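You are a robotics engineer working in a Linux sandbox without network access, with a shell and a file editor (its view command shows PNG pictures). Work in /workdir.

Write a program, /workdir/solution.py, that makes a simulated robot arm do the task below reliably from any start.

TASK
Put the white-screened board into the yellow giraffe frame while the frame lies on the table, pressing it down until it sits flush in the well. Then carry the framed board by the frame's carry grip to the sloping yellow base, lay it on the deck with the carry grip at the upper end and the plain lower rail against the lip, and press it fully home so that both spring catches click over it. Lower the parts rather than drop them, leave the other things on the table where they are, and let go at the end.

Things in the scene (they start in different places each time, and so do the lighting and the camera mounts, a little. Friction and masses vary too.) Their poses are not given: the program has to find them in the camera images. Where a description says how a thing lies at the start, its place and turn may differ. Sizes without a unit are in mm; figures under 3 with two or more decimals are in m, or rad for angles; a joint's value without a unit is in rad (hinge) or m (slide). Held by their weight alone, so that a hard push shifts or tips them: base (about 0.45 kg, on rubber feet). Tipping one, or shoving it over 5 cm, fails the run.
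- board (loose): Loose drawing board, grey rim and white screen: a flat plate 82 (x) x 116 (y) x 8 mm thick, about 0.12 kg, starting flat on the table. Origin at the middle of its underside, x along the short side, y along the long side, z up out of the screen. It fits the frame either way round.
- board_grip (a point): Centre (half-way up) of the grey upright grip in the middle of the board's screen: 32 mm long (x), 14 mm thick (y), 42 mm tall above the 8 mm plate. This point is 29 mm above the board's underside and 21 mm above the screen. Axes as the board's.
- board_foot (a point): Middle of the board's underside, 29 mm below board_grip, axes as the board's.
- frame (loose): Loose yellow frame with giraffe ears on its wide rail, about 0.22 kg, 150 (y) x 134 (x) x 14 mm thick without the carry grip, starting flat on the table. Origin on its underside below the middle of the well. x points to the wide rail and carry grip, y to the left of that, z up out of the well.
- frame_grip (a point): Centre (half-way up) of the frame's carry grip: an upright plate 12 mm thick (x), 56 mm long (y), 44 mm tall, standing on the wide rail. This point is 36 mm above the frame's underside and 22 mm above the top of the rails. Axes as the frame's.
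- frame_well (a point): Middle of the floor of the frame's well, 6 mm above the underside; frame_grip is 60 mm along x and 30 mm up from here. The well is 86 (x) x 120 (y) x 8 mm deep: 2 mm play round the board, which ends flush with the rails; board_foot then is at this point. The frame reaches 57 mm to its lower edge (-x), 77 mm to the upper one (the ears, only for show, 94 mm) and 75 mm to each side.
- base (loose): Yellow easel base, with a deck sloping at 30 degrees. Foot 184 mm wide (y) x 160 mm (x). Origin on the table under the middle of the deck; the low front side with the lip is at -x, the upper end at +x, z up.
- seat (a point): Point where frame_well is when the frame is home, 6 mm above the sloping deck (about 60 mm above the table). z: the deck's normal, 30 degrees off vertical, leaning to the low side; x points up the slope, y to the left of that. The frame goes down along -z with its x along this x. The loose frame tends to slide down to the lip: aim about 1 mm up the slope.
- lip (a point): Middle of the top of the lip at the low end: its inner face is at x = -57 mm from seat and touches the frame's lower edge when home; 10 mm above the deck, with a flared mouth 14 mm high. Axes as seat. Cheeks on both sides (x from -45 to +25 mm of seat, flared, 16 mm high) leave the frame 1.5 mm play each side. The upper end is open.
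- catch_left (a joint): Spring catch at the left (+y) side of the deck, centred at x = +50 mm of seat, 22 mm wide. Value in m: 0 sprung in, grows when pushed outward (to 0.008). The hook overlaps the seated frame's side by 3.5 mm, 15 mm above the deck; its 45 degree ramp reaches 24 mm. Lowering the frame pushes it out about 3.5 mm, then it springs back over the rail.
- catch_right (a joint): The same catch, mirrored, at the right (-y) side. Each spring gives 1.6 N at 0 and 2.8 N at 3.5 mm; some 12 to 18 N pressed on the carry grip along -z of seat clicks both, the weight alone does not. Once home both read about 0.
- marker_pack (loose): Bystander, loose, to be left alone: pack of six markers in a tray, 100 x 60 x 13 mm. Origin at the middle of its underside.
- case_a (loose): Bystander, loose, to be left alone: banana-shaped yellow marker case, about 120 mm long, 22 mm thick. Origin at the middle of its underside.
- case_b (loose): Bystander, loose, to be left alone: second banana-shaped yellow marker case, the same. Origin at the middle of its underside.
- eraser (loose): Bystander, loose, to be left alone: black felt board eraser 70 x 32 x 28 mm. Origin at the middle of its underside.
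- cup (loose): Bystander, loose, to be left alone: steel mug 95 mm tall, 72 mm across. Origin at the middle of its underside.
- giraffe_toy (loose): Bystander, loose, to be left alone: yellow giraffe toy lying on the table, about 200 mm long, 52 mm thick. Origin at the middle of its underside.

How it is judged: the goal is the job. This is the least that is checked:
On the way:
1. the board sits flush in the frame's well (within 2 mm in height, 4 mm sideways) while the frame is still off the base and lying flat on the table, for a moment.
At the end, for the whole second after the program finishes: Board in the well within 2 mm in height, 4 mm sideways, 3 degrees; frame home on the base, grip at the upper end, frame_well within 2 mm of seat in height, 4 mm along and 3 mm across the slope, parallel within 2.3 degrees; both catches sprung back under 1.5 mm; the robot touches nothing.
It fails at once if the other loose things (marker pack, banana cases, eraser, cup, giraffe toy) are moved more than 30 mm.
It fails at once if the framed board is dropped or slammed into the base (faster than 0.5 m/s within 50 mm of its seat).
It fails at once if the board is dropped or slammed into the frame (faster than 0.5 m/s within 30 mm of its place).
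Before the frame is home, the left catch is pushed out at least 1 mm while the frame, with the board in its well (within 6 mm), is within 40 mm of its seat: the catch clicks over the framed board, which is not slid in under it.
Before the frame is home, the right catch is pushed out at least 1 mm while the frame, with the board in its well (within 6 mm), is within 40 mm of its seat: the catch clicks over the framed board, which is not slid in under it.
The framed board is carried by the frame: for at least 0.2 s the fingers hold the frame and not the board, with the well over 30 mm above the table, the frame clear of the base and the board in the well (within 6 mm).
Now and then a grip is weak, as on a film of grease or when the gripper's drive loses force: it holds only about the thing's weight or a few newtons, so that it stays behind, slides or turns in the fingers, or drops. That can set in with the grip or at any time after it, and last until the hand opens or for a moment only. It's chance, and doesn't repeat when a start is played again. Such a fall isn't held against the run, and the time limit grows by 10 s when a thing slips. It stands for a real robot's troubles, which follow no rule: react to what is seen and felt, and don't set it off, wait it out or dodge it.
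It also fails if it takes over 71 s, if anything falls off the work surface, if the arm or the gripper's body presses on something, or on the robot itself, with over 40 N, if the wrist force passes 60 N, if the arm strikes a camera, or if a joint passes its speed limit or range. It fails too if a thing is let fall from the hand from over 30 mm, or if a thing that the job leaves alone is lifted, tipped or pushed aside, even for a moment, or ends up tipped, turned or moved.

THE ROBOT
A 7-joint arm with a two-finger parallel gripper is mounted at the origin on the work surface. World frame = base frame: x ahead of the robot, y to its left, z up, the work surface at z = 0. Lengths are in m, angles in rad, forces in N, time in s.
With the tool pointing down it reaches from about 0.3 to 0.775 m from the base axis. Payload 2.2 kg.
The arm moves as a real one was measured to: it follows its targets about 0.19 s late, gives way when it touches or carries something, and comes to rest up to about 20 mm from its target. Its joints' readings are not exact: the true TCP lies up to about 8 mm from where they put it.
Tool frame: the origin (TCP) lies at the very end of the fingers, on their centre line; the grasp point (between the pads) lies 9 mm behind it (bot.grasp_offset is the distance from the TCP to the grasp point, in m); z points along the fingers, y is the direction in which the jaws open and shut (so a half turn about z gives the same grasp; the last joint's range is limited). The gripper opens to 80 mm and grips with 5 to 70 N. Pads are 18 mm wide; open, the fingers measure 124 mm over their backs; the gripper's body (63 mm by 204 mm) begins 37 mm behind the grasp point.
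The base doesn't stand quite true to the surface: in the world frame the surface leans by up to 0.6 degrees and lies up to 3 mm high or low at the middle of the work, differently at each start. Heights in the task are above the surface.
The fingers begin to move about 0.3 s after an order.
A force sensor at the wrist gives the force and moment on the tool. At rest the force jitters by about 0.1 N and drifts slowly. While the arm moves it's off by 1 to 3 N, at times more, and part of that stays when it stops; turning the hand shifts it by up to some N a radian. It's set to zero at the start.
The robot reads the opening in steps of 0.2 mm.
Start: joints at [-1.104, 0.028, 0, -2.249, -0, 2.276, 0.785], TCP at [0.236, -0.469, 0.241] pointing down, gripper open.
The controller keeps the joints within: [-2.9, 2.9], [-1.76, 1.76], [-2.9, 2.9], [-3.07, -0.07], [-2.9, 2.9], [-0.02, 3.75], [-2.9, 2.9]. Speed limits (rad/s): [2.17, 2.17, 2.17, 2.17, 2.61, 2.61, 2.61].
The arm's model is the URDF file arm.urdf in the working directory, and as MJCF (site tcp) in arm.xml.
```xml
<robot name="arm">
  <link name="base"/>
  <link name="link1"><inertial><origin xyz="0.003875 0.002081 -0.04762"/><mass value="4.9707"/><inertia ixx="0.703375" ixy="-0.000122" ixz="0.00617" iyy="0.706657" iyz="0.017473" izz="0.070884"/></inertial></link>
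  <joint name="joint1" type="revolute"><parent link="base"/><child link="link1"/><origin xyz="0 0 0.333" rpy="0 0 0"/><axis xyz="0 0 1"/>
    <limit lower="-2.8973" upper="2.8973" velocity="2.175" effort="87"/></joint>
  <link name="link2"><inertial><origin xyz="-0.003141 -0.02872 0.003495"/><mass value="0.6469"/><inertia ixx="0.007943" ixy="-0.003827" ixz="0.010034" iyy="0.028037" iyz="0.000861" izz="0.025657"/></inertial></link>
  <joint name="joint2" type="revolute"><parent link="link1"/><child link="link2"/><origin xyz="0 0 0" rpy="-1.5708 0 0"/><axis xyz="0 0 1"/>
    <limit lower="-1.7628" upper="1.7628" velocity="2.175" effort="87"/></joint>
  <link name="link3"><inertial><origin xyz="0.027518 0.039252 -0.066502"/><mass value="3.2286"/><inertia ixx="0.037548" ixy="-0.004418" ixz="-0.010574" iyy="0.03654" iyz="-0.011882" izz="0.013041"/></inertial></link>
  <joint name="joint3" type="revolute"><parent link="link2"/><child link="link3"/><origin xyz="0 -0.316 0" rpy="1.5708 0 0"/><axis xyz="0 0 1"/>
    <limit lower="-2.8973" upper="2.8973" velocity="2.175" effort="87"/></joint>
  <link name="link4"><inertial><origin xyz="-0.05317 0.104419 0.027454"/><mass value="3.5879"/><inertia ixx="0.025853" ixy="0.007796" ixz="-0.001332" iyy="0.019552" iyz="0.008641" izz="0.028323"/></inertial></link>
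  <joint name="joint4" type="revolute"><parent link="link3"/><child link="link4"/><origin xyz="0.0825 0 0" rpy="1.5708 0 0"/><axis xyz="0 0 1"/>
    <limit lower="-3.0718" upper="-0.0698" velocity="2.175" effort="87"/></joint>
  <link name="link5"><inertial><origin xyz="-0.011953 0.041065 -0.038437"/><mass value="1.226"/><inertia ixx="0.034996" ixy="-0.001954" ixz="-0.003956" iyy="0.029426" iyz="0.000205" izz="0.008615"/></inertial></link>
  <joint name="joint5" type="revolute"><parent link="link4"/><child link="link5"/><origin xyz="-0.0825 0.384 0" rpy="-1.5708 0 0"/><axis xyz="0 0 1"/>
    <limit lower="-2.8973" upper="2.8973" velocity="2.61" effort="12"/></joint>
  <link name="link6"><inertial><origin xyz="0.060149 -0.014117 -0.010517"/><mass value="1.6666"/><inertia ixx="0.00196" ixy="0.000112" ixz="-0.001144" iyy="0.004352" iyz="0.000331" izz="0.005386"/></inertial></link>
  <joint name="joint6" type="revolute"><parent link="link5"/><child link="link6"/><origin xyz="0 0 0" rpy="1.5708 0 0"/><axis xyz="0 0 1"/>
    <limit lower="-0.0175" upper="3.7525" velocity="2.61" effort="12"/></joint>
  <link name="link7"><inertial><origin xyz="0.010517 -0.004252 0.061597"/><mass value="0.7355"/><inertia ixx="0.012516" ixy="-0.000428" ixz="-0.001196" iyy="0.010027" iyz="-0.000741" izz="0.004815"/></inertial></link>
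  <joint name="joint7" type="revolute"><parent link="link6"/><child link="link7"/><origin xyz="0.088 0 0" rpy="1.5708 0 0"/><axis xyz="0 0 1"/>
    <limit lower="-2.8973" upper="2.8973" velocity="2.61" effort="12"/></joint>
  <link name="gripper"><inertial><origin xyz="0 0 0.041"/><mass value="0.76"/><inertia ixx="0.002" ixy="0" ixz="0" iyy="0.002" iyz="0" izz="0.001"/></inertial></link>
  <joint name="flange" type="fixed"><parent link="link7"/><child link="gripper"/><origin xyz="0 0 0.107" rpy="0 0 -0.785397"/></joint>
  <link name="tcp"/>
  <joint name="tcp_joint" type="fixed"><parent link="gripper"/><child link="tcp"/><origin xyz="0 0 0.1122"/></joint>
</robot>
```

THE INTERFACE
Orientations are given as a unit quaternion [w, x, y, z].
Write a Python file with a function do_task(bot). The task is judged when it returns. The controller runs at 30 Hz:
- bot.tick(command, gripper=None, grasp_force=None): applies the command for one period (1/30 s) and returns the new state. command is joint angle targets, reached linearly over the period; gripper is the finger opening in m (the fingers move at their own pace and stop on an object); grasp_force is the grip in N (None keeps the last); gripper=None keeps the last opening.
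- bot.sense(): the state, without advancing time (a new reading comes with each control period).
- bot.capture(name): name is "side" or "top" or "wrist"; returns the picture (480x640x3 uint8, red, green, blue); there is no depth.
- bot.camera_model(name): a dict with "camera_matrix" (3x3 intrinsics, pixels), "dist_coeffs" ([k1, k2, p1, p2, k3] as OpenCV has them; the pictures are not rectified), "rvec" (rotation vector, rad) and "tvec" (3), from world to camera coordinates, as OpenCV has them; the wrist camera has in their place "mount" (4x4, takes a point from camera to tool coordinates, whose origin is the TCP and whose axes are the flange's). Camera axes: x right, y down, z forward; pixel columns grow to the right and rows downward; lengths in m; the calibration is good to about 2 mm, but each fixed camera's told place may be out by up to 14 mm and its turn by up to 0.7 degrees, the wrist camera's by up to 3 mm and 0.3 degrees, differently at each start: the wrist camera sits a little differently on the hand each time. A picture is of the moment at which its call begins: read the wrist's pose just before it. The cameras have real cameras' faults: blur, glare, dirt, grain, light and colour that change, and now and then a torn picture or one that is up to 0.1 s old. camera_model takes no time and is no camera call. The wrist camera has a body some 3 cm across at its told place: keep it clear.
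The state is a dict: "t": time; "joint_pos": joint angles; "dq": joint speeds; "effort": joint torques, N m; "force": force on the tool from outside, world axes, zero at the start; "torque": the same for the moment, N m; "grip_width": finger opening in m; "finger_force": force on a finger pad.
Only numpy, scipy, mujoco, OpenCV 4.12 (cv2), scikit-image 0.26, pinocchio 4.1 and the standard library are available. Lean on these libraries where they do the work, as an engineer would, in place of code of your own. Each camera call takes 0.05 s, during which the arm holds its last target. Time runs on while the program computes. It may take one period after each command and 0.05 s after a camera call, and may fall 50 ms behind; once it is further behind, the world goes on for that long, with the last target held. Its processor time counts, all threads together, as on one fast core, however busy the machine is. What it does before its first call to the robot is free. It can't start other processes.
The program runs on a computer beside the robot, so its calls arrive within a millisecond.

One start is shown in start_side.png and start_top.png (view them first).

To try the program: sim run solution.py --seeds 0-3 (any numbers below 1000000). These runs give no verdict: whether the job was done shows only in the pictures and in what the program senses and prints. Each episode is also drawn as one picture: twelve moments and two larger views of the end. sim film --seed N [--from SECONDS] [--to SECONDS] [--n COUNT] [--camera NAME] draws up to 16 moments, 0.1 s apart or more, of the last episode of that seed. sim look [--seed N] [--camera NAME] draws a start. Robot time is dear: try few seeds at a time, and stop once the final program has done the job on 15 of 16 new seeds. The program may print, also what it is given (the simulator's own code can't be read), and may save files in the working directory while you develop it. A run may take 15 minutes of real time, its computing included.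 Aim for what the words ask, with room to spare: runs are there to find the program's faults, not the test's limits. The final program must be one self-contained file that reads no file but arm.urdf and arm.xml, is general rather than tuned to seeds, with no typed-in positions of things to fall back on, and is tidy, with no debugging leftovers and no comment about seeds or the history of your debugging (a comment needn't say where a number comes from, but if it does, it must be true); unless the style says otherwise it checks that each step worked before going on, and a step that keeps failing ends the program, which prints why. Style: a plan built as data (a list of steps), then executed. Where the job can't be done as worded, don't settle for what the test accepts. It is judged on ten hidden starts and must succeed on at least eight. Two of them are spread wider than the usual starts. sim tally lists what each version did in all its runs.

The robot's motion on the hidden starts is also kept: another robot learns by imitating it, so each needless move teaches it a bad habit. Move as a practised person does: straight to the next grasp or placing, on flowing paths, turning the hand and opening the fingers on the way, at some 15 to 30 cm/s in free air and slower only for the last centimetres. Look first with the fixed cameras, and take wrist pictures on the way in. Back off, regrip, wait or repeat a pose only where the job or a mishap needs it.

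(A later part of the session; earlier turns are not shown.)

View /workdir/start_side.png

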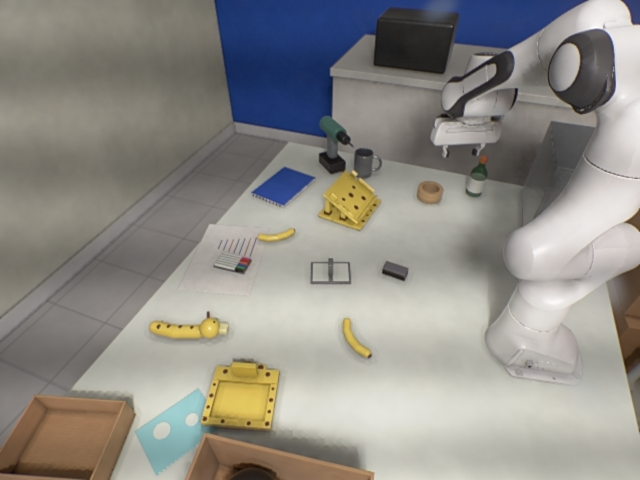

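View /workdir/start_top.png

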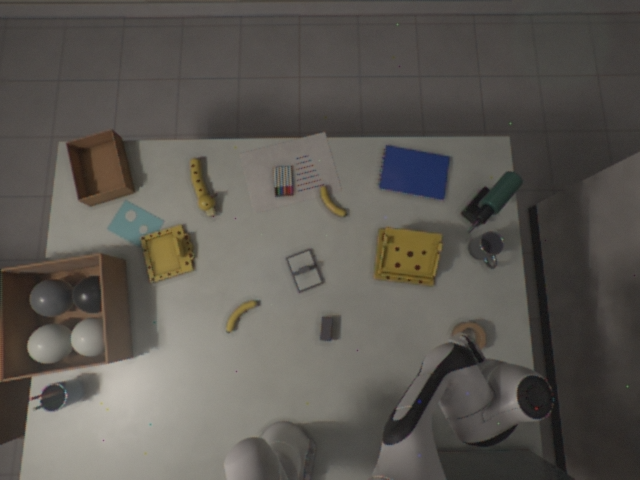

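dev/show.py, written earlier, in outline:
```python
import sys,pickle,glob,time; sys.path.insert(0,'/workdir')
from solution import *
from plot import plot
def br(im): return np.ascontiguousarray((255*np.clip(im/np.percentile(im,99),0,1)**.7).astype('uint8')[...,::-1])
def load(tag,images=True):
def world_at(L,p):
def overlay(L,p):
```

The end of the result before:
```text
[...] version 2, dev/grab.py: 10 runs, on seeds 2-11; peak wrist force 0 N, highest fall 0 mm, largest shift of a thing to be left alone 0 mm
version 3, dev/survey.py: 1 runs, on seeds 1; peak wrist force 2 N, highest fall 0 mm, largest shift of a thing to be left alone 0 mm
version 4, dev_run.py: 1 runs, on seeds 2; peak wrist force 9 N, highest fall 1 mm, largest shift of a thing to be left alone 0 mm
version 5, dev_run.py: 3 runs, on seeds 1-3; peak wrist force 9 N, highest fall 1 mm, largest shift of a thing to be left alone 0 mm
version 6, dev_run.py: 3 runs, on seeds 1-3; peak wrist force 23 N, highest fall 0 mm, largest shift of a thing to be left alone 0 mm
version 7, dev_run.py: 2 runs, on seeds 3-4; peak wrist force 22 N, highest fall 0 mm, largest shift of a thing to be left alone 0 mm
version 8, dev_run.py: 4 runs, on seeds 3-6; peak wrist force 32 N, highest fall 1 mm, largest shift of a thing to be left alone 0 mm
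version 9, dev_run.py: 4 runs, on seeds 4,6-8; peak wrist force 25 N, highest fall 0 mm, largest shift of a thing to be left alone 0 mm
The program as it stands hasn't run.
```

```bash
cd /workdir && cat > dev/t_w.py <<'E'
import sys; sys.path.insert(0,'/workdir/dev')
from show import *
for tag in ('62705','3f020','afcb0','e7f58'):
    L=load(tag,False); T=L['ticks']
    print(tag)
    for k in T[-150::10]:
        X,J=kin.forward(k['joint_pos']); print(f"{k['t']:.1f}",k['joint_pos'],X[:3,3],X[:3,2],np.linalg.svd(J)[1][-1].round(3))
E
python dev/t_w.py
```

```text
62705
12.6 [-0.34  0.51 -0.01 -2.12 -0.01  2.66 -2.35] [ 0.54 -0.2   0.05] [ 0.02 -0.02 -1.  ] 0.204
13.1 [-0.34  0.56 -0.01 -2.11 -0.01  2.7  -2.35] [ 0.54 -0.2   0.04] [ 0.02 -0.02 -1.  ] 0.204
13.4 [-0.34  0.56 -0.01 -2.11 -0.01  2.69 -2.35] [ 0.54 -0.2   0.04] [ 0.02 -0.02 -1.  ] 0.204
13.9 [-0.34  0.39 -0.01 -2.15 -0.    2.57 -2.33] [ 0.54 -0.2   0.11] [ 0.03 -0.02 -1.  ] 0.206
14.3 [-0.3   0.11 -0.01 -2.39 -0.07  2.72 -1.8 ] [ 0.52 -0.16  0.18] [ 0.2  -0.09 -0.98] 0.216
14.7 [-0.26  0.02  0.   -2.66 -0.14  3.13 -1.16] [ 0.5  -0.12  0.18] [ 0.43 -0.11 -0.9 ] 0.047
15.1 [ 0.09  0.05 -0.18 -2.8   0.07  3.47 -0.83] [ 0.49 -0.06  0.18] [ 0.58 -0.08 -0.81] 0.066
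15.6 [ 0.6   0.15 -0.48 -2.76  0.27  3.51 -0.79] [0.49 0.01 0.16] [ 0.58 -0.08 -0.81] 0.063
15.9 [ 0.73  0.2  -0.56 -2.74  0.27  3.51 -0.72] [0.5  0.03 0.15] [ 0.58 -0.08 -0.81] 0.066
16.4 [ 0.67  0.24 -0.52 -2.72  0.19  3.53 -0.66] [0.51 0.03 0.14] [ 0.58 -0.08 -0.81] 0.081
16.8 [ 0.59  0.29 -0.47 -2.68  0.12  3.51 -0.6 ] [0.51 0.03 0.13] [ 0.56 -0.07 -0.83] 0.094
17.2 [ 0.54  0.3  -0.43 -2.63  0.09  3.42 -0.59] [0.52 0.02 0.12] [ 0.5  -0.07 -0.86] 0.091
17.6 [ 0.54  0.3  -0.43 -2.63  0.09  3.42 -0.59] [0.52 0.02 0.12] [ 0.5  -0.07 -0.86] 0.091
18.0 [ 0.54  0.3  -0.43 -2.63  0.09  3.42 -0.59] [0.52 0.02 0.12] [ 0.5  -0.07 -0.86] 0.091
18.4 [ 1.13  0.26 -0.92 -2.68  0.56  3.34 -0.92] [0.5  0.   0.15] [ 0.5  -0.18 -0.85] 0.046
3f020
15.2 [ 0.21  0.35 -0.18 -1.93 -0.04  2.31 -1.43] [0.63 0.01 0.2 ] [ 0.05 -0.09 -0.99] 0.182
15.6 [ 0.75  0.22 -0.68 -2.09 -0.12  2.37 -1.19] [0.6  0.03 0.24] [ 0.13 -0.2  -0.97] 0.15
16.0 [ 1.31  0.15 -1.17 -2.31 -0.14  2.55 -0.94] [0.55 0.06 0.23] [ 0.21 -0.18 -0.96] 0.066
16.4 [ 1.87  0.15 -1.63 -2.53 -0.06  2.8  -0.7 ] [0.5 0.1 0.2] [ 0.3  -0.1  -0.95] 0.032
16.9 [ 2.28  0.25 -1.93 -2.72  0.11  3.04 -0.5 ] [0.47 0.13 0.2 ] [ 0.45 -0.05 -0.89] 0.051
17.3 [ 2.41  0.31 -1.98 -2.82  0.21  3.2  -0.41] [0.45 0.13 0.21] [ 0.55 -0.04 -0.84] 0.057
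17.7 [ 2.15  0.37 -1.61 -2.78  0.18  3.26 -0.22] [0.45 0.18 0.19] [ 0.58 -0.04 -0.81] 0.062
18.1 [ 1.91  0.45 -1.29 -2.68  0.13  3.27 -0.05] [0.45 0.23 0.16] [ 0.58 -0.05 -0.81] 0.084
18.5 [ 1.86  0.48 -1.22 -2.65  0.12  3.27 -0.01] [0.46 0.24 0.15] [ 0.59 -0.05 -0.81] 0.093
18.9 [ 1.78  0.5  -1.14 -2.63  0.12  3.29  0.  ] [0.46 0.24 0.14] [ 0.58 -0.05 -0.81] 0.099
19.4 [ 1.65  0.5  -1.03 -2.6   0.09  3.31  0.  ] [0.47 0.24 0.13] [ 0.57 -0.04 -0.82] 0.105
19.8 [ 1.51  0.46 -0.94 -2.56  0.05  3.24 -0.01] [0.48 0.24 0.12] [ 0.51 -0.04 -0.86] 0.103
20.2 [ 1.51  0.46 -0.94 -2.56  0.05  3.24 -0.01] [0.48 0.24 0.12] [ 0.51 -0.04 -0.86] 0.103
20.6 [ 1.51  0.46 -0.94 -2.56  0.05  3.24 -0.01] [0.48 0.24 0.12] [ 0.51 -0.04 -0.86] 0.103
21.0 [ 1.8   0.4  -1.2  -2.61  0.06  3.16 -0.03] [0.46 0.24 0.15] [ 0.51 -0.05 -0.86] 0.08
afcb0
15.9 [ 0.1   0.38  0.04 -1.95  0.    2.44 -1.44] [0.63 0.09 0.18] [ 0.09  0.03 -1.  ] 0.188
16.4 [ 0.03  0.36  0.1  -2.03  0.01  2.59 -0.71] [0.63 0.08 0.18] [ 0.19  0.06 -0.98] 0.195
16.8 [-0.05  0.35  0.15 -2.11  0.01  2.76  0.08] [0.64 0.07 0.18] [ 0.3   0.08 -0.95] 0.194
17.2 [-0.11  0.34  0.2  -2.17  0.01  2.91  0.77] [0.64 0.06 0.18] [ 0.39  0.09 -0.92] 0.166
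17.6 [-0.18  0.36  0.25 -2.22  0.    3.08  1.51] [0.65 0.05 0.18] [ 0.49  0.1  -0.87] 0.129
18.1 [-0.22  0.38  0.28 -2.24 -0.    3.2   2.01] [0.65 0.04 0.18] [ 0.55  0.11 -0.83] 0.115
18.4 [-0.3   0.4   0.33 -2.24  0.01  3.23  2.12] [0.66 0.02 0.17] [ 0.57  0.1  -0.82] 0.118
18.9 [-0.51  0.47  0.45 -2.17  0.06  3.2   1.96] [ 0.67 -0.04  0.17] [ 0.57  0.1  -0.81] 0.133
19.3 [-0.6   0.52  0.49 -2.12  0.08  3.17  1.87] [ 0.68 -0.08  0.16] [ 0.57  0.1  -0.81] 0.142
19.7 [-0.58  0.54  0.48 -2.11  0.08  3.17  1.87] [ 0.68 -0.08  0.16] [ 0.57  0.1  -0.81] 0.145
20.1 [-0.54  0.58  0.44 -2.07  0.08  3.19  1.88] [ 0.69 -0.08  0.14] [ 0.57  0.1  -0.81] 0.152
20.6 [-0.43  0.61  0.33 -1.98  0.08  3.07  1.91] [ 0.7  -0.07  0.13] [ 0.5   0.09 -0.86] 0.168
20.9 [-0.42  0.61  0.33 -1.98  0.08  3.06  1.91] [ 0.7  -0.07  0.13] [ 0.5   0.09 -0.86] 0.168
21.3 [-0.42  0.61  0.33 -1.98  0.08  3.06  1.91] [ 0.7  -0.07  0.13] [ 0.5   0.09 -0.86] 0.168
21.8 [-0.48  0.5   0.37 -2.06  0.1   3.03  1.9 ] [ 0.68 -0.08  0.16] [ 0.5   0.09 -0.86] 0.155
e7f58
13.0 [ 0.11  0.28 -0.01 -2.52 -0.01  2.81 -0.86] [0.46 0.04 0.06] [ 0.01 -0.01 -1.  ] 0.227
13.4 [ 0.07  0.02  0.01 -2.53  0.    2.59 -0.78] [0.46 0.04 0.16] [ 0.03  0.   -1.  ] 0.227
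13.9 [-0.19 -0.07  0.21 -2.54  0.08  2.58 -0.37] [0.47 0.01 0.19] [ 0.11  0.03 -0.99] 0.204
14.2 [-0.55 -0.04  0.46 -2.56  0.11  2.73  0.22] [ 0.49 -0.04  0.19] [ 0.2   0.01 -0.98] 0.136
14.7 [-0.93  0.06  0.72 -2.58  0.06  2.96  0.97] [ 0.5  -0.11  0.17] [ 0.33 -0.02 -0.94] 0.059
15.1 [-1.24  0.21  0.9  -2.58 -0.05  3.2   1.69] [ 0.52 -0.15  0.17] [ 0.49 -0.02 -0.87] 0.048
15.5 [-1.37  0.32  0.95 -2.55 -0.09  3.3   1.91] [ 0.53 -0.19  0.17] [ 0.58 -0.02 -0.82] 0.072
15.9 [-1.42  0.44  0.91 -2.45 -0.02  3.27  1.74] [ 0.53 -0.25  0.16] [ 0.59 -0.02 -0.81] 0.105
16.4 [-1.43  0.51  0.88 -2.38  0.03  3.23  1.62] [ 0.53 -0.29  0.15] [ 0.59 -0.02 -0.81] 0.124
16.8 [-1.4   0.52  0.85 -2.36  0.03  3.24  1.62] [ 0.53 -0.29  0.15] [ 0.59 -0.02 -0.81] 0.129
17.2 [-1.31  0.55  0.77 -2.33  0.03  3.25  1.63] [ 0.54 -0.29  0.13] [ 0.58 -0.02 -0.81] 0.139
17.6 [-1.15  0.53  0.63 -2.27  0.06  3.15  1.66] [ 0.55 -0.29  0.12] [ 0.51 -0.01 -0.86] 0.145
18.0 [-1.15  0.53  0.63 -2.27  0.06  3.15  1.66] [ 0.55 -0.29  0.12] [ 0.51 -0.01 -0.86] 0.145
18.4 [-1.15  0.53  0.63 -2.27  0.06  3.15  1.66] [ 0.55 -0.29  0.12] [ 0.51 -0.01 -0.86] 0.145
18.8 [-1.33  0.42  0.79 -2.34  0.1   3.1   1.63] [ 0.53 -0.29  0.16] [ 0.51 -0.01 -0.86] 0.115
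```

```bash
cd /workdir && cat > dev/t_g.py <<'E'
import sys; sys.path.insert(0,'/workdir/dev')
from show import *
tag,t0,t1=sys.argv[1],float(sys.argv[2]),float(sys.argv[3]); step=int(sys.argv[4]) if len(sys.argv)>4 else 2
L=load(tag,False)
for k in [k for k in L['ticks'] if t0<k['t']<t1][::step]:
    X,J=kin.forward(k['joint_pos']); print(f"{k['t']:.2f}",X[:3,3]*1e3,f"w {k['grip_width']*1e3:.1f} ff {k['finger_force']:.1f} open {k['opening']*1e3:.0f}",k['force'],k['torque'])
E
python dev/t_g.py 3f020 9.5 14.8; echo; python dev/t_g.py afcb0 9.5 13 2
```

```text
9.52 [641.71  12.54  77.8 ] w 32.0 ff 0.0 open 32 [-0.63 -0.47  0.44] [-0.04  0.06  0.01]
9.58 [641.72  12.75  75.39] w 32.0 ff 0.0 open 32 [-0.22  0.48  0.03] [-0.02  0.06  0.02]
9.65 [641.68  12.93  72.45] w 32.0 ff 0.0 open 32 [-0.71 -0.11  0.83] [-0.05  0.09  0.01]
9.77 [641.78  13.1   64.87] w 32.0 ff 0.0 open 32 [-0.04 -0.39 -0.1 ] [-0.03  0.06  0.01]
9.83 [641.82  13.1   59.89] w 32.0 ff 0.0 open 32 [-0.61 -0.16 -0.12] [-0.04  0.09  0.01]
9.90 [641.91  13.14  54.92] w 32.0 ff 0.0 open 0 [ 0.18 -0.97  0.12] [-0.04  0.07 -0.  ]
10.02 [642.13  13.16  46.21] w 32.0 ff 0.0 open 0 [-0.15  1.   -0.55] [-0.03  0.06  0.01]
10.08 [642.18  13.28  42.22] w 32.0 ff 0.0 open 0 [-0.46 -0.25 -1.3 ] [-0.05  0.09 -0.  ]
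10.15 [642.26  13.38  39.68] w 32.0 ff 0.0 open 0 [-0.72 -0.54 -0.83] [-0.04  0.07  0.  ]
10.27 [642.25  13.3   38.3 ] w 25.8 ff 0.0 open 0 [-0.56 -0.17 -0.47] [-0.04  0.08  0.  ]
10.33 [642.27  13.25  38.31] w 19.6 ff 0.0 open 0 [-0.75 -0.33 -0.29] [-0.06  0.08  0.01]
10.40 [642.23  13.26  38.28] w 12.9 ff 0.0 open 0 [-0.65 -0.54  0.27] [-0.02  0.06  0.01]
10.47 [642.23  13.25  38.27] w 11.6 ff 68.0 open 0 [-1.07 -0.28  0.64] [-0.07  0.18 -0.01]
10.58 [642.25  13.22  38.27] w 11.6 ff 68.0 open 0 [-1.1   0.02  0.51] [-0.02  0.19 -0.01]
10.65 [642.38  13.24  38.66] w 11.9 ff 16.1 open 0 [-1.33 -0.02 -1.37] [-0.08  0.2  -0.01]
10.72 [642.82  13.19  40.52] w 11.9 ff 7.8 open 0 [-2.23 -0.29 -1.19] [-0.16  0.22  0.01]
10.83 [643.79  12.95  49.19] w 11.9 ff 7.5 open 0 [-1.06 -0.32  0.4 ] [-0.16  0.21  0.01]
10.90 [643.99  12.76  56.64] w 11.9 ff 7.5 open 0 [-0.89 -0.22 -1.6 ] [-0.06  0.07  0.  ]
10.97 [643.81  12.74  65.85] w 11.2 ff 7.2 open 0 [ 0.63  0.52 -2.78] [-0.03  0.03 -0.02]
11.08 [642.67  13.03  86.33] w 1.0 ff 0.0 open 32 [ 0.02  0.18 -1.5 ] [-0.05  0.07  0.  ]
11.15 [641.82  13.28  99.03] w 0.5 ff 0.0 open 32 [-1.29 -0.07  0.14] [-0.03  0.07  0.02]
11.22 [640.64  13.33 107.31] w 0.5 ff 0.0 open 32 [-1.98 -0.74  2.39] [-0.01  0.07  0.01]
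11.28 [639.41  13.25 109.05] w 0.5 ff 0.0 open 32 [-0.7  -0.73  0.77] [-0.05  0.06  0.01]
11.35 [638.34  13.2  107.95] w 0.5 ff 0.0 open 32 [-0.66 -0.43  0.15] [-0.02  0.1   0.01]
11.47 [637.71  13.17 105.51] w 8.2 ff 0.0 open 32 [-0.15 -0.38 -0.22] [-0.03  0.05  0.01]
11.53 [637.6   13.17 104.66] w 14.5 ff 0.0 open 32 [-0.65 -0.53 -0.86] [-0.04  0.07  0.  ]
11.60 [637.89  13.2  104.97] w 21.1 ff 0.0 open 32 [-0.29 -0.82  0.23] [-0.02  0.06  0.  ]
11.72 [638.7   13.19 105.68] w 30.6 ff 0.0 open 32 [-0.46 -0.77  0.34] [-0.03  0.06  0.02]
11.78 [639.1   13.11 106.71] w 31.6 ff 0.0 open 32 [-0.86 -0.9  -1.93] [-0.04  0.08  0.  ]
11.85 [639.41  13.14 110.38] w 32.0 ff 0.0 open 32 [-0.16 -0.09 -1.98] [-0.02  0.06  0.01]
11.97 [639.59  13.19 122.45] w 32.0 ff 0.0 open 32 [0.75 0.43 0.05] [-0.03  0.06  0.01]
12.03 [639.69  13.22 130.12] w 32.0 ff 0.0 open 32 [-1.01  0.46 -1.07] [-0.03  0.05  0.01]
12.10 [639.68  13.25 137.62] w 32.0 ff 0.0 open 32 [-0.32  0.06 -0.1 ] [-0.04  0.05  0.01]
12.22 [639.5   13.27 146.23] w 32.0 ff 0.0 open 32 [ 0.75 -0.03  1.16] [-0.03  0.04  0.01]
12.28 [639.37  13.25 147.6 ] w 32.0 ff 0.0 open 32 [-0.04 -0.25 -0.04] [-0.02  0.07 -0.  ]
12.35 [639.42  13.23 147.96] w 32.0 ff 0.0 open 32 [ 0.08 -0.31  0.53] [-0.01 -0.04 -0.  ]
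12.47 [639.62  12.13 143.56] w 32.0 ff 0.0 open 32 [-1.19 -0.43  0.85] [-0.01  0.05  0.01]
12.53 [639.81  11.4  137.72] w 32.0 ff 0.0 open 32 [-0.65 -0.97  0.36] [-0.04  0.07  0.01]
12.60 [640.24  11.25 130.82] w 32.0 ff 0.0 open 32 [ 0.04 -1.34 -1.11] [-0.05  0.06  0.  ]
12.72 [641.07  12.19 116.44] w 32.0 ff 0.0 open 32 [-1.11  0.39  0.05] [-0.02  0.05  0.  ]
12.78 [641.37  12.8  107.87] w 32.0 ff 0.0 open 32 [-1.01  0.08 -0.  ] [-0.03  0.06  0.01]
12.85 [641.78  13.23 100.97] w 32.0 ff 0.0 open 32 [-1.15  0.41 -1.25] [-0.05  0.07  0.01]
12.97 [642.31  13.36  92.69] w 32.0 ff 0.0 open 32 [-0.69  0.63  0.26] [-0.04  0.06  0.01]
13.03 [642.39  13.35  88.6 ] w 32.0 ff 0.0 open 32 [-0.46 -0.22  0.28] [-0.03  0.08  0.02]
13.10 [642.53  13.41  84.52] w 32.0 ff 0.0 open 32 [-0.29 -0.5   0.94] [-0.05  0.08  0.  ]
13.22 [642.8   13.53  76.01] w 32.0 ff 0.0 open 32 [-0.66 -0.57 -0.87] [-0.05  0.04  0.  ]
13.28 [642.84  13.66  70.6 ] w 32.0 ff 0.0 open 32 [ 0.53 -0.34  0.22] [-0.04  0.07  0.01]
13.35 [642.94  13.78  65.25] w 32.0 ff 0.0 open 32 [ 0.47 -1.36  0.49] [-0.02  0.09  0.01]
13.47 [643.11  13.97  55.87] w 32.0 ff 0.0 open 0 [ 0.06 -0.89 -0.67] [-0.05  0.06  0.01]
13.53 [643.09  14.01  50.53] w 32.0 ff 0.0 open 0 [-0.55 -1.29 -0.79] [-0.05  0.07 -0.  ]
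13.60 [643.14  14.03  45.7 ] w 32.0 ff 0.0 open 0 [-0.05 -0.52 -1.21] [-0.04  0.07  0.01]
13.72 [643.28  14.    40.44] w 32.0 ff 0.0 open 0 [-0.99 -0.6  -1.3 ] [-0.03  0.08  0.  ]
13.78 [643.35  13.99  39.43] w 29.8 ff 0.0 open 0 [-0.44 -0.46 -0.14] [-0.04  0.07  0.  ]
13.85 [643.23  13.99  39.07] w 24.3 ff 0.0 open 0 [-0.44 -0.3  -0.2 ] [-0.03  0.08  0.  ]
13.92 [643.23  14.01  39.07] w 17.9 ff 0.0 open 0 [-0.36 -0.41  0.16] [-0.04  0.07  0.01]
13.98 [643.23  14.01  39.07] w 11.7 ff 61.5 open 0 [-1.26 -0.08  0.06] [ 0.05  0.15 -0.13]
14.10 [643.21  14.    39.06] w 11.6 ff 68.0 open 0 [-0.22 -0.42  0.28] [-0.06  0.03  0.01]
14.17 [643.28  14.    39.19] w 11.6 ff 68.0 open 0 [ 0.13 -0.37 -1.77] [-0.01 -0.07  0.02]
14.23 [643.52  14.01  39.82] w 11.6 ff 68.0 open 0 [-0.98 -0.33 -3.71] [ 0.07 -0.05  0.01]
14.35 [644.3   14.02  44.2 ] w 11.6 ff 68.0 open 0 [-0.42 -0.81 -5.31] [ 0.09 -0.04 -0.  ]
14.42 [644.58  14.02  49.62] w 11.6 ff 68.0 open 0 [-0.18  0.06 -5.14] [ 0.06 -0.1  -0.  ]
14.48 [644.55  13.97  57.34] w 11.6 ff 68.0 open 0 [-1.56 -0.57 -5.64] [ 0.06 -0.06  0.01]
14.60 [644.02  13.81  77.06] w 11.6 ff 68.0 open 0 [-0.49  0.88 -5.63] [ 0.1  -0.04  0.01]
14.67 [643.72  13.51  90.97] w 11.6 ff 68.0 open 0 [-0.68  0.36 -4.69] [ 0.09 -0.1   0.  ]
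14.73 [643.21  13.06 105.38] w 11.6 ff 68.0 open 0 [-1.64 -0.11 -3.92] [ 0.07 -0.08 -0.  ]

9.53 [631.8  120.62  98.71] w 32.0 ff 0.0 open 32 [-0.75 -1.    1.19] [-0.03  0.04  0.06]
9.60 [631.22 116.63  99.76] w 32.0 ff 0.0 open 32 [-0.68 -0.7   1.04] [-0.05  0.02  0.  ]
9.67 [630.52 112.79  99.93] w 32.0 ff 0.0 open 32 [ 0.36 -0.71 -0.35] [-0.06  0.02 -0.02]
9.78 [629.64 107.18  97.82] w 32.0 ff 0.0 open 32 [ 0.11 -0.41  0.99] [-0.07  0.02  0.03]
9.85 [629.11 104.66  96.04] w 32.0 ff 0.0 open 32 [-0.98 -0.6  -0.22] [-0.06  0.04  0.01]
9.92 [628.73 102.68  94.18] w 32.0 ff 0.0 open 32 [-0.89  0.09  1.05] [-0.08  0.02  0.  ]
10.03 [628.44 100.89  90.31] w 32.0 ff 0.0 open 32 [ 0.21 -0.98  0.16] [-0.05  0.02  0.01]
10.10 [628.37 100.74  87.74] w 32.0 ff 0.0 open 32 [-0.2  -0.3   1.31] [-0.04  0.02  0.01]
10.17 [628.3  100.99  84.42] w 32.0 ff 0.0 open 32 [ 0.33 -0.66  1.16] [-0.05  0.01 -0.02]
10.28 [628.03 101.32  76.07] w 32.0 ff 0.0 open 32 [-0.17 -0.84  0.48] [-0.04  0.01 -0.  ]
10.35 [627.84 101.4   70.63] w 32.0 ff 0.0 open 32 [-0.65 -0.26 -0.67] [-0.06  0.03 -0.01]
10.42 [627.92 101.54  65.44] w 32.0 ff 0.0 open 32 [-1.24 -0.64 -0.27] [-0.06  0.01 -0.01]
10.53 [628.27 101.95  56.74] w 32.0 ff 0.0 open 0 [ 0.5   0.17 -0.74] [-0.07  0.01 -0.03]
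10.60 [628.38 102.12  52.4 ] w 32.0 ff 0.0 open 0 [-0.09 -1.21 -0.22] [-0.04  0.01 -0.02]
10.67 [628.51 102.1   49.33] w 32.0 ff 0.0 open 0 [-0.3  -1.5  -0.63] [-0.07  0.02 -0.  ]
10.78 [628.55 102.12  46.99] w 31.6 ff 0.0 open 0 [-0.34 -0.94 -0.14] [-0.04  0.03  0.  ]
10.85 [628.49 102.08  46.73] w 27.2 ff 0.0 open 0 [-0.47 -0.92 -0.05] [-0.06  0.05 -0.02]
10.92 [628.48 102.14  46.75] w 21.1 ff 0.0 open 0 [-0.46 -0.78  0.12] [-0.06  0.04 -0.02]
10.98 [628.48 102.16  46.74] w 14.6 ff 0.0 open 0 [-0.47 -0.77  0.34] [-0.07  0.01 -0.02]
11.05 [628.49 102.18  46.75] w 11.6 ff 68.0 open 0 [-0.55 -1.09 -0.53] [-0.29  0.04 -0.02]
11.17 [628.49 102.17  46.77] w 11.6 ff 68.0 open 0 [-0.19 -0.69 -0.25] [-0.19  0.09 -0.06]
11.23 [628.59 102.09  47.16] w 11.7 ff 37.2 open 0 [-0.34 -0.98 -3.71] [-0.25  0.08  0.01]
11.30 [629.07 102.    49.57] w 11.9 ff 27.6 open 0 [-1.   -1.57 -3.45] [-0.21  0.11 -0.02]
11.42 [630.43 101.84  62.15] w 11.6 ff 27.1 open 0 [-0.79  0.36 -3.08] [-0.05  0.03 -0.02]
11.48 [631.12 102.    73.58] w 4.1 ff 0.0 open 0 [-0.49 -0.98  0.42] [-0.06  0.01 -0.03]
11.55 [631.2  101.87  87.39] w 1.0 ff 0.0 open 32 [ 0.22 -0.65  0.75] [-0.05  0.02 -0.02]
11.62 [630.41 101.69  99.96] w 0.5 ff 0.0 open 32 [ 0.48 -0.53  4.46] [-0.06 -0.01 -0.03]
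11.68 [629.07 101.52 105.55] w 0.5 ff 0.0 open 32 [ 0.82 -0.83  2.12] [-0.06  0.01 -0.02]
11.75 [627.67 101.38 105.28] w 0.5 ff 0.0 open 32 [ 0.9  -0.89  0.73] [-0.04 -0.03 -0.02]
11.87 [626.06 101.13 101.2 ] w 5.3 ff 0.0 open 32 [ 0.41 -0.88  0.05] [-0.07  0.07 -0.01]
11.93 [625.92 101.06  99.02] w 11.2 ff 0.0 open 32 [ 0.26 -1.17  0.28] [-0.06  0.   -0.02]
12.00 [625.68 101.01  97.88] w 17.9 ff 0.0 open 32 [-0.54 -0.86 -0.63] [-0.04  0.03 -0.01]
12.12 [626.73 101.19  99.11] w 29.1 ff 0.0 open 32 [-0.51 -1.1   0.33] [-0.06  0.02 -0.01]
12.18 [627.45 101.29 100.24] w 31.3 ff 0.0 open 32 [ 0.08 -0.68 -0.66] [-0.06  0.01 -0.02]
12.25 [627.7  101.3  102.87] w 31.8 ff 0.0 open 32 [ 0.04 -1.8  -1.06] [-0.07  0.03 -0.02]
12.37 [627.89 101.16 113.48] w 32.0 ff 0.0 open 32 [ 1.   -1.65  0.4 ] [-0.06  0.02 -0.03]
12.43 [627.98 101.06 120.89] w 32.0 ff 0.0 open 32 [-0.22 -0.68  0.19] [-0.06 -0.01 -0.02]
12.50 [627.98 100.98 128.16] w 32.0 ff 0.0 open 32 [ 0.46 -0.72  0.01] [-0.07  0.02 -0.02]
12.62 [627.95 100.98 138.45] w 32.0 ff 0.0 open 32 [ 0.69 -2.29  1.26] [-0.07  0.03 -0.02]
12.68 [627.87 100.96 140.87] w 32.0 ff 0.0 open 32 [-0.82 -1.07  0.32] [-0.08  0.03 -0.01]
12.75 [627.86 101.01 141.65] w 32.0 ff 0.0 open 32 [-0.53 -0.94 -0.07] [-0.07  0.02 -0.03]
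12.87 [627.89 101.01 141.34] w 32.0 ff 0.0 open 32 [-1.04 -0.46  0.64] [-0.05  0.01 -0.02]
12.93 [627.77 101.   139.09] w 32.0 ff 0.0 open 32 [-0.07 -0.65  1.05] [-0.07  0.03 -0.01]
```

```bash
cd /workdir && cat > dev/t_ff.py <<'E'
import sys; sys.path.insert(0,'/workdir/dev')
from show import *
for tag in sys.argv[1:]:
    L=load(tag,False); T=L['ticks']
    print(tag,' '.join(f"{k['finger_force']:.0f}" for k in T[::3] if k['opening']==0 and k['finger_force']>0))
E
python dev/t_ff.py 62705 e7f58 5defc 0637d; python dev/t_path.py | tail -9
```

```text
62705 50 50 50 50 50 50 50 50 50 50 50 50 50 50 50 50 50 50 50 50 50 50 50 50 50 50 50 50 50 50 50 50 50 50 50 50 50 68 68 68 68 68 68 68 68 68 68 68 68 68 68 68 68 68 68 68 68 68 68 68 68 68 68 68 68 68 68 68 68 68 68 68
e7f58 0 50 50 50 50 50 50 50 50 50 50 50 50 50 50 50 50 50 50 50 50 50 50 50 50 50 50 50 50 68 68 68 68 68 68 68 68 68 68 68 68 68 68 68 68 68 68 68 68 68 68 68 68 68 68 68 68 68 68 68 68 68 68 68 68 68 68 68 68 68 68 68
5defc 50 50 50 50 50 50 50 50 50 50 50 50 50 50 50 50 50 50 50 50 50 50 50 50 50 50 50 50 50 50 50 50 50 50 50 50 50 50 50 50 50 50 68 68 68 68 68 68 68 68 68 68 68 68 68 68 68 68 68 68 68 68 68 68 68 68 68 68 68 68 68 68 68 68 68 68 68 68
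0637d 50 50 50 50 50 50 50 50 50 50 50 50 50 50 50 50 50 50 50 50 50 50 50 50 50 50 50 50 61 68 68 68 68 68 68 68 68 68 68 68 68 68 68 68 68 68 68 68 68 68 68 68 68 68 68 68 68 68 68 68 68 68 68 68 68 68 68 68 68 68 68 68 68 68 68 68
39 [ 0.68 -0.02  0.41  0.17] [ 0.7   0.07  0.11  0.03  1.7   6.   30.    0.5   0.2   0.12  0.06  0.05  5.32  0.    0.    0.3 ] [ 0.33  0.23  0.06 -2.74 -0.03  3.49 -0.8 ]
76 [0.61 0.33 0.42 0.03] [ 0.7   0.06  0.06  0.28  2.29  5.71 30.    4.06  0.18  0.14  0.06  0.07  4.04  0.    0.    0.5 ] [-0.71  0.25  0.65 -2.81 -0.28  3.48  2.15]
speed lim sv q5 cost T tilt dev zmax vmax cpu cpu clr pen back 1-ov
[[ 0.25  0.01  0.06  0.    1.05  2.01 30.    0.23  0.15  0.12  0.05  0.02  4.04  0.    0.    0.3 ]
 [ 0.52  0.1   0.09  0.    1.52  2.52 30.    0.28  0.16  0.19  0.05  0.03  8.    0.    0.    0.3 ]
 [ 0.7   0.32  0.14  0.04  2.68  3.51 30.01  0.51  0.16  0.25  0.06  0.03  8.    0.    0.    0.3 ]
 [ 0.7   0.49  0.17  0.08  3.76  4.3  30.04  0.93  0.19  0.3   0.06  0.04  8.01  0.    0.    0.3 ]
 [ 0.7   0.61  0.17  0.13  5.06  5.19 30.14  1.25  0.23  0.32  0.06  0.05  8.02  0.93  0.    0.3 ]
 [ 0.7   0.7   0.19  0.53 12.95  7.72 32.39  4.06  0.42  0.47  0.15  0.07  8.05  1.67  1.    0.7 ]]
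```

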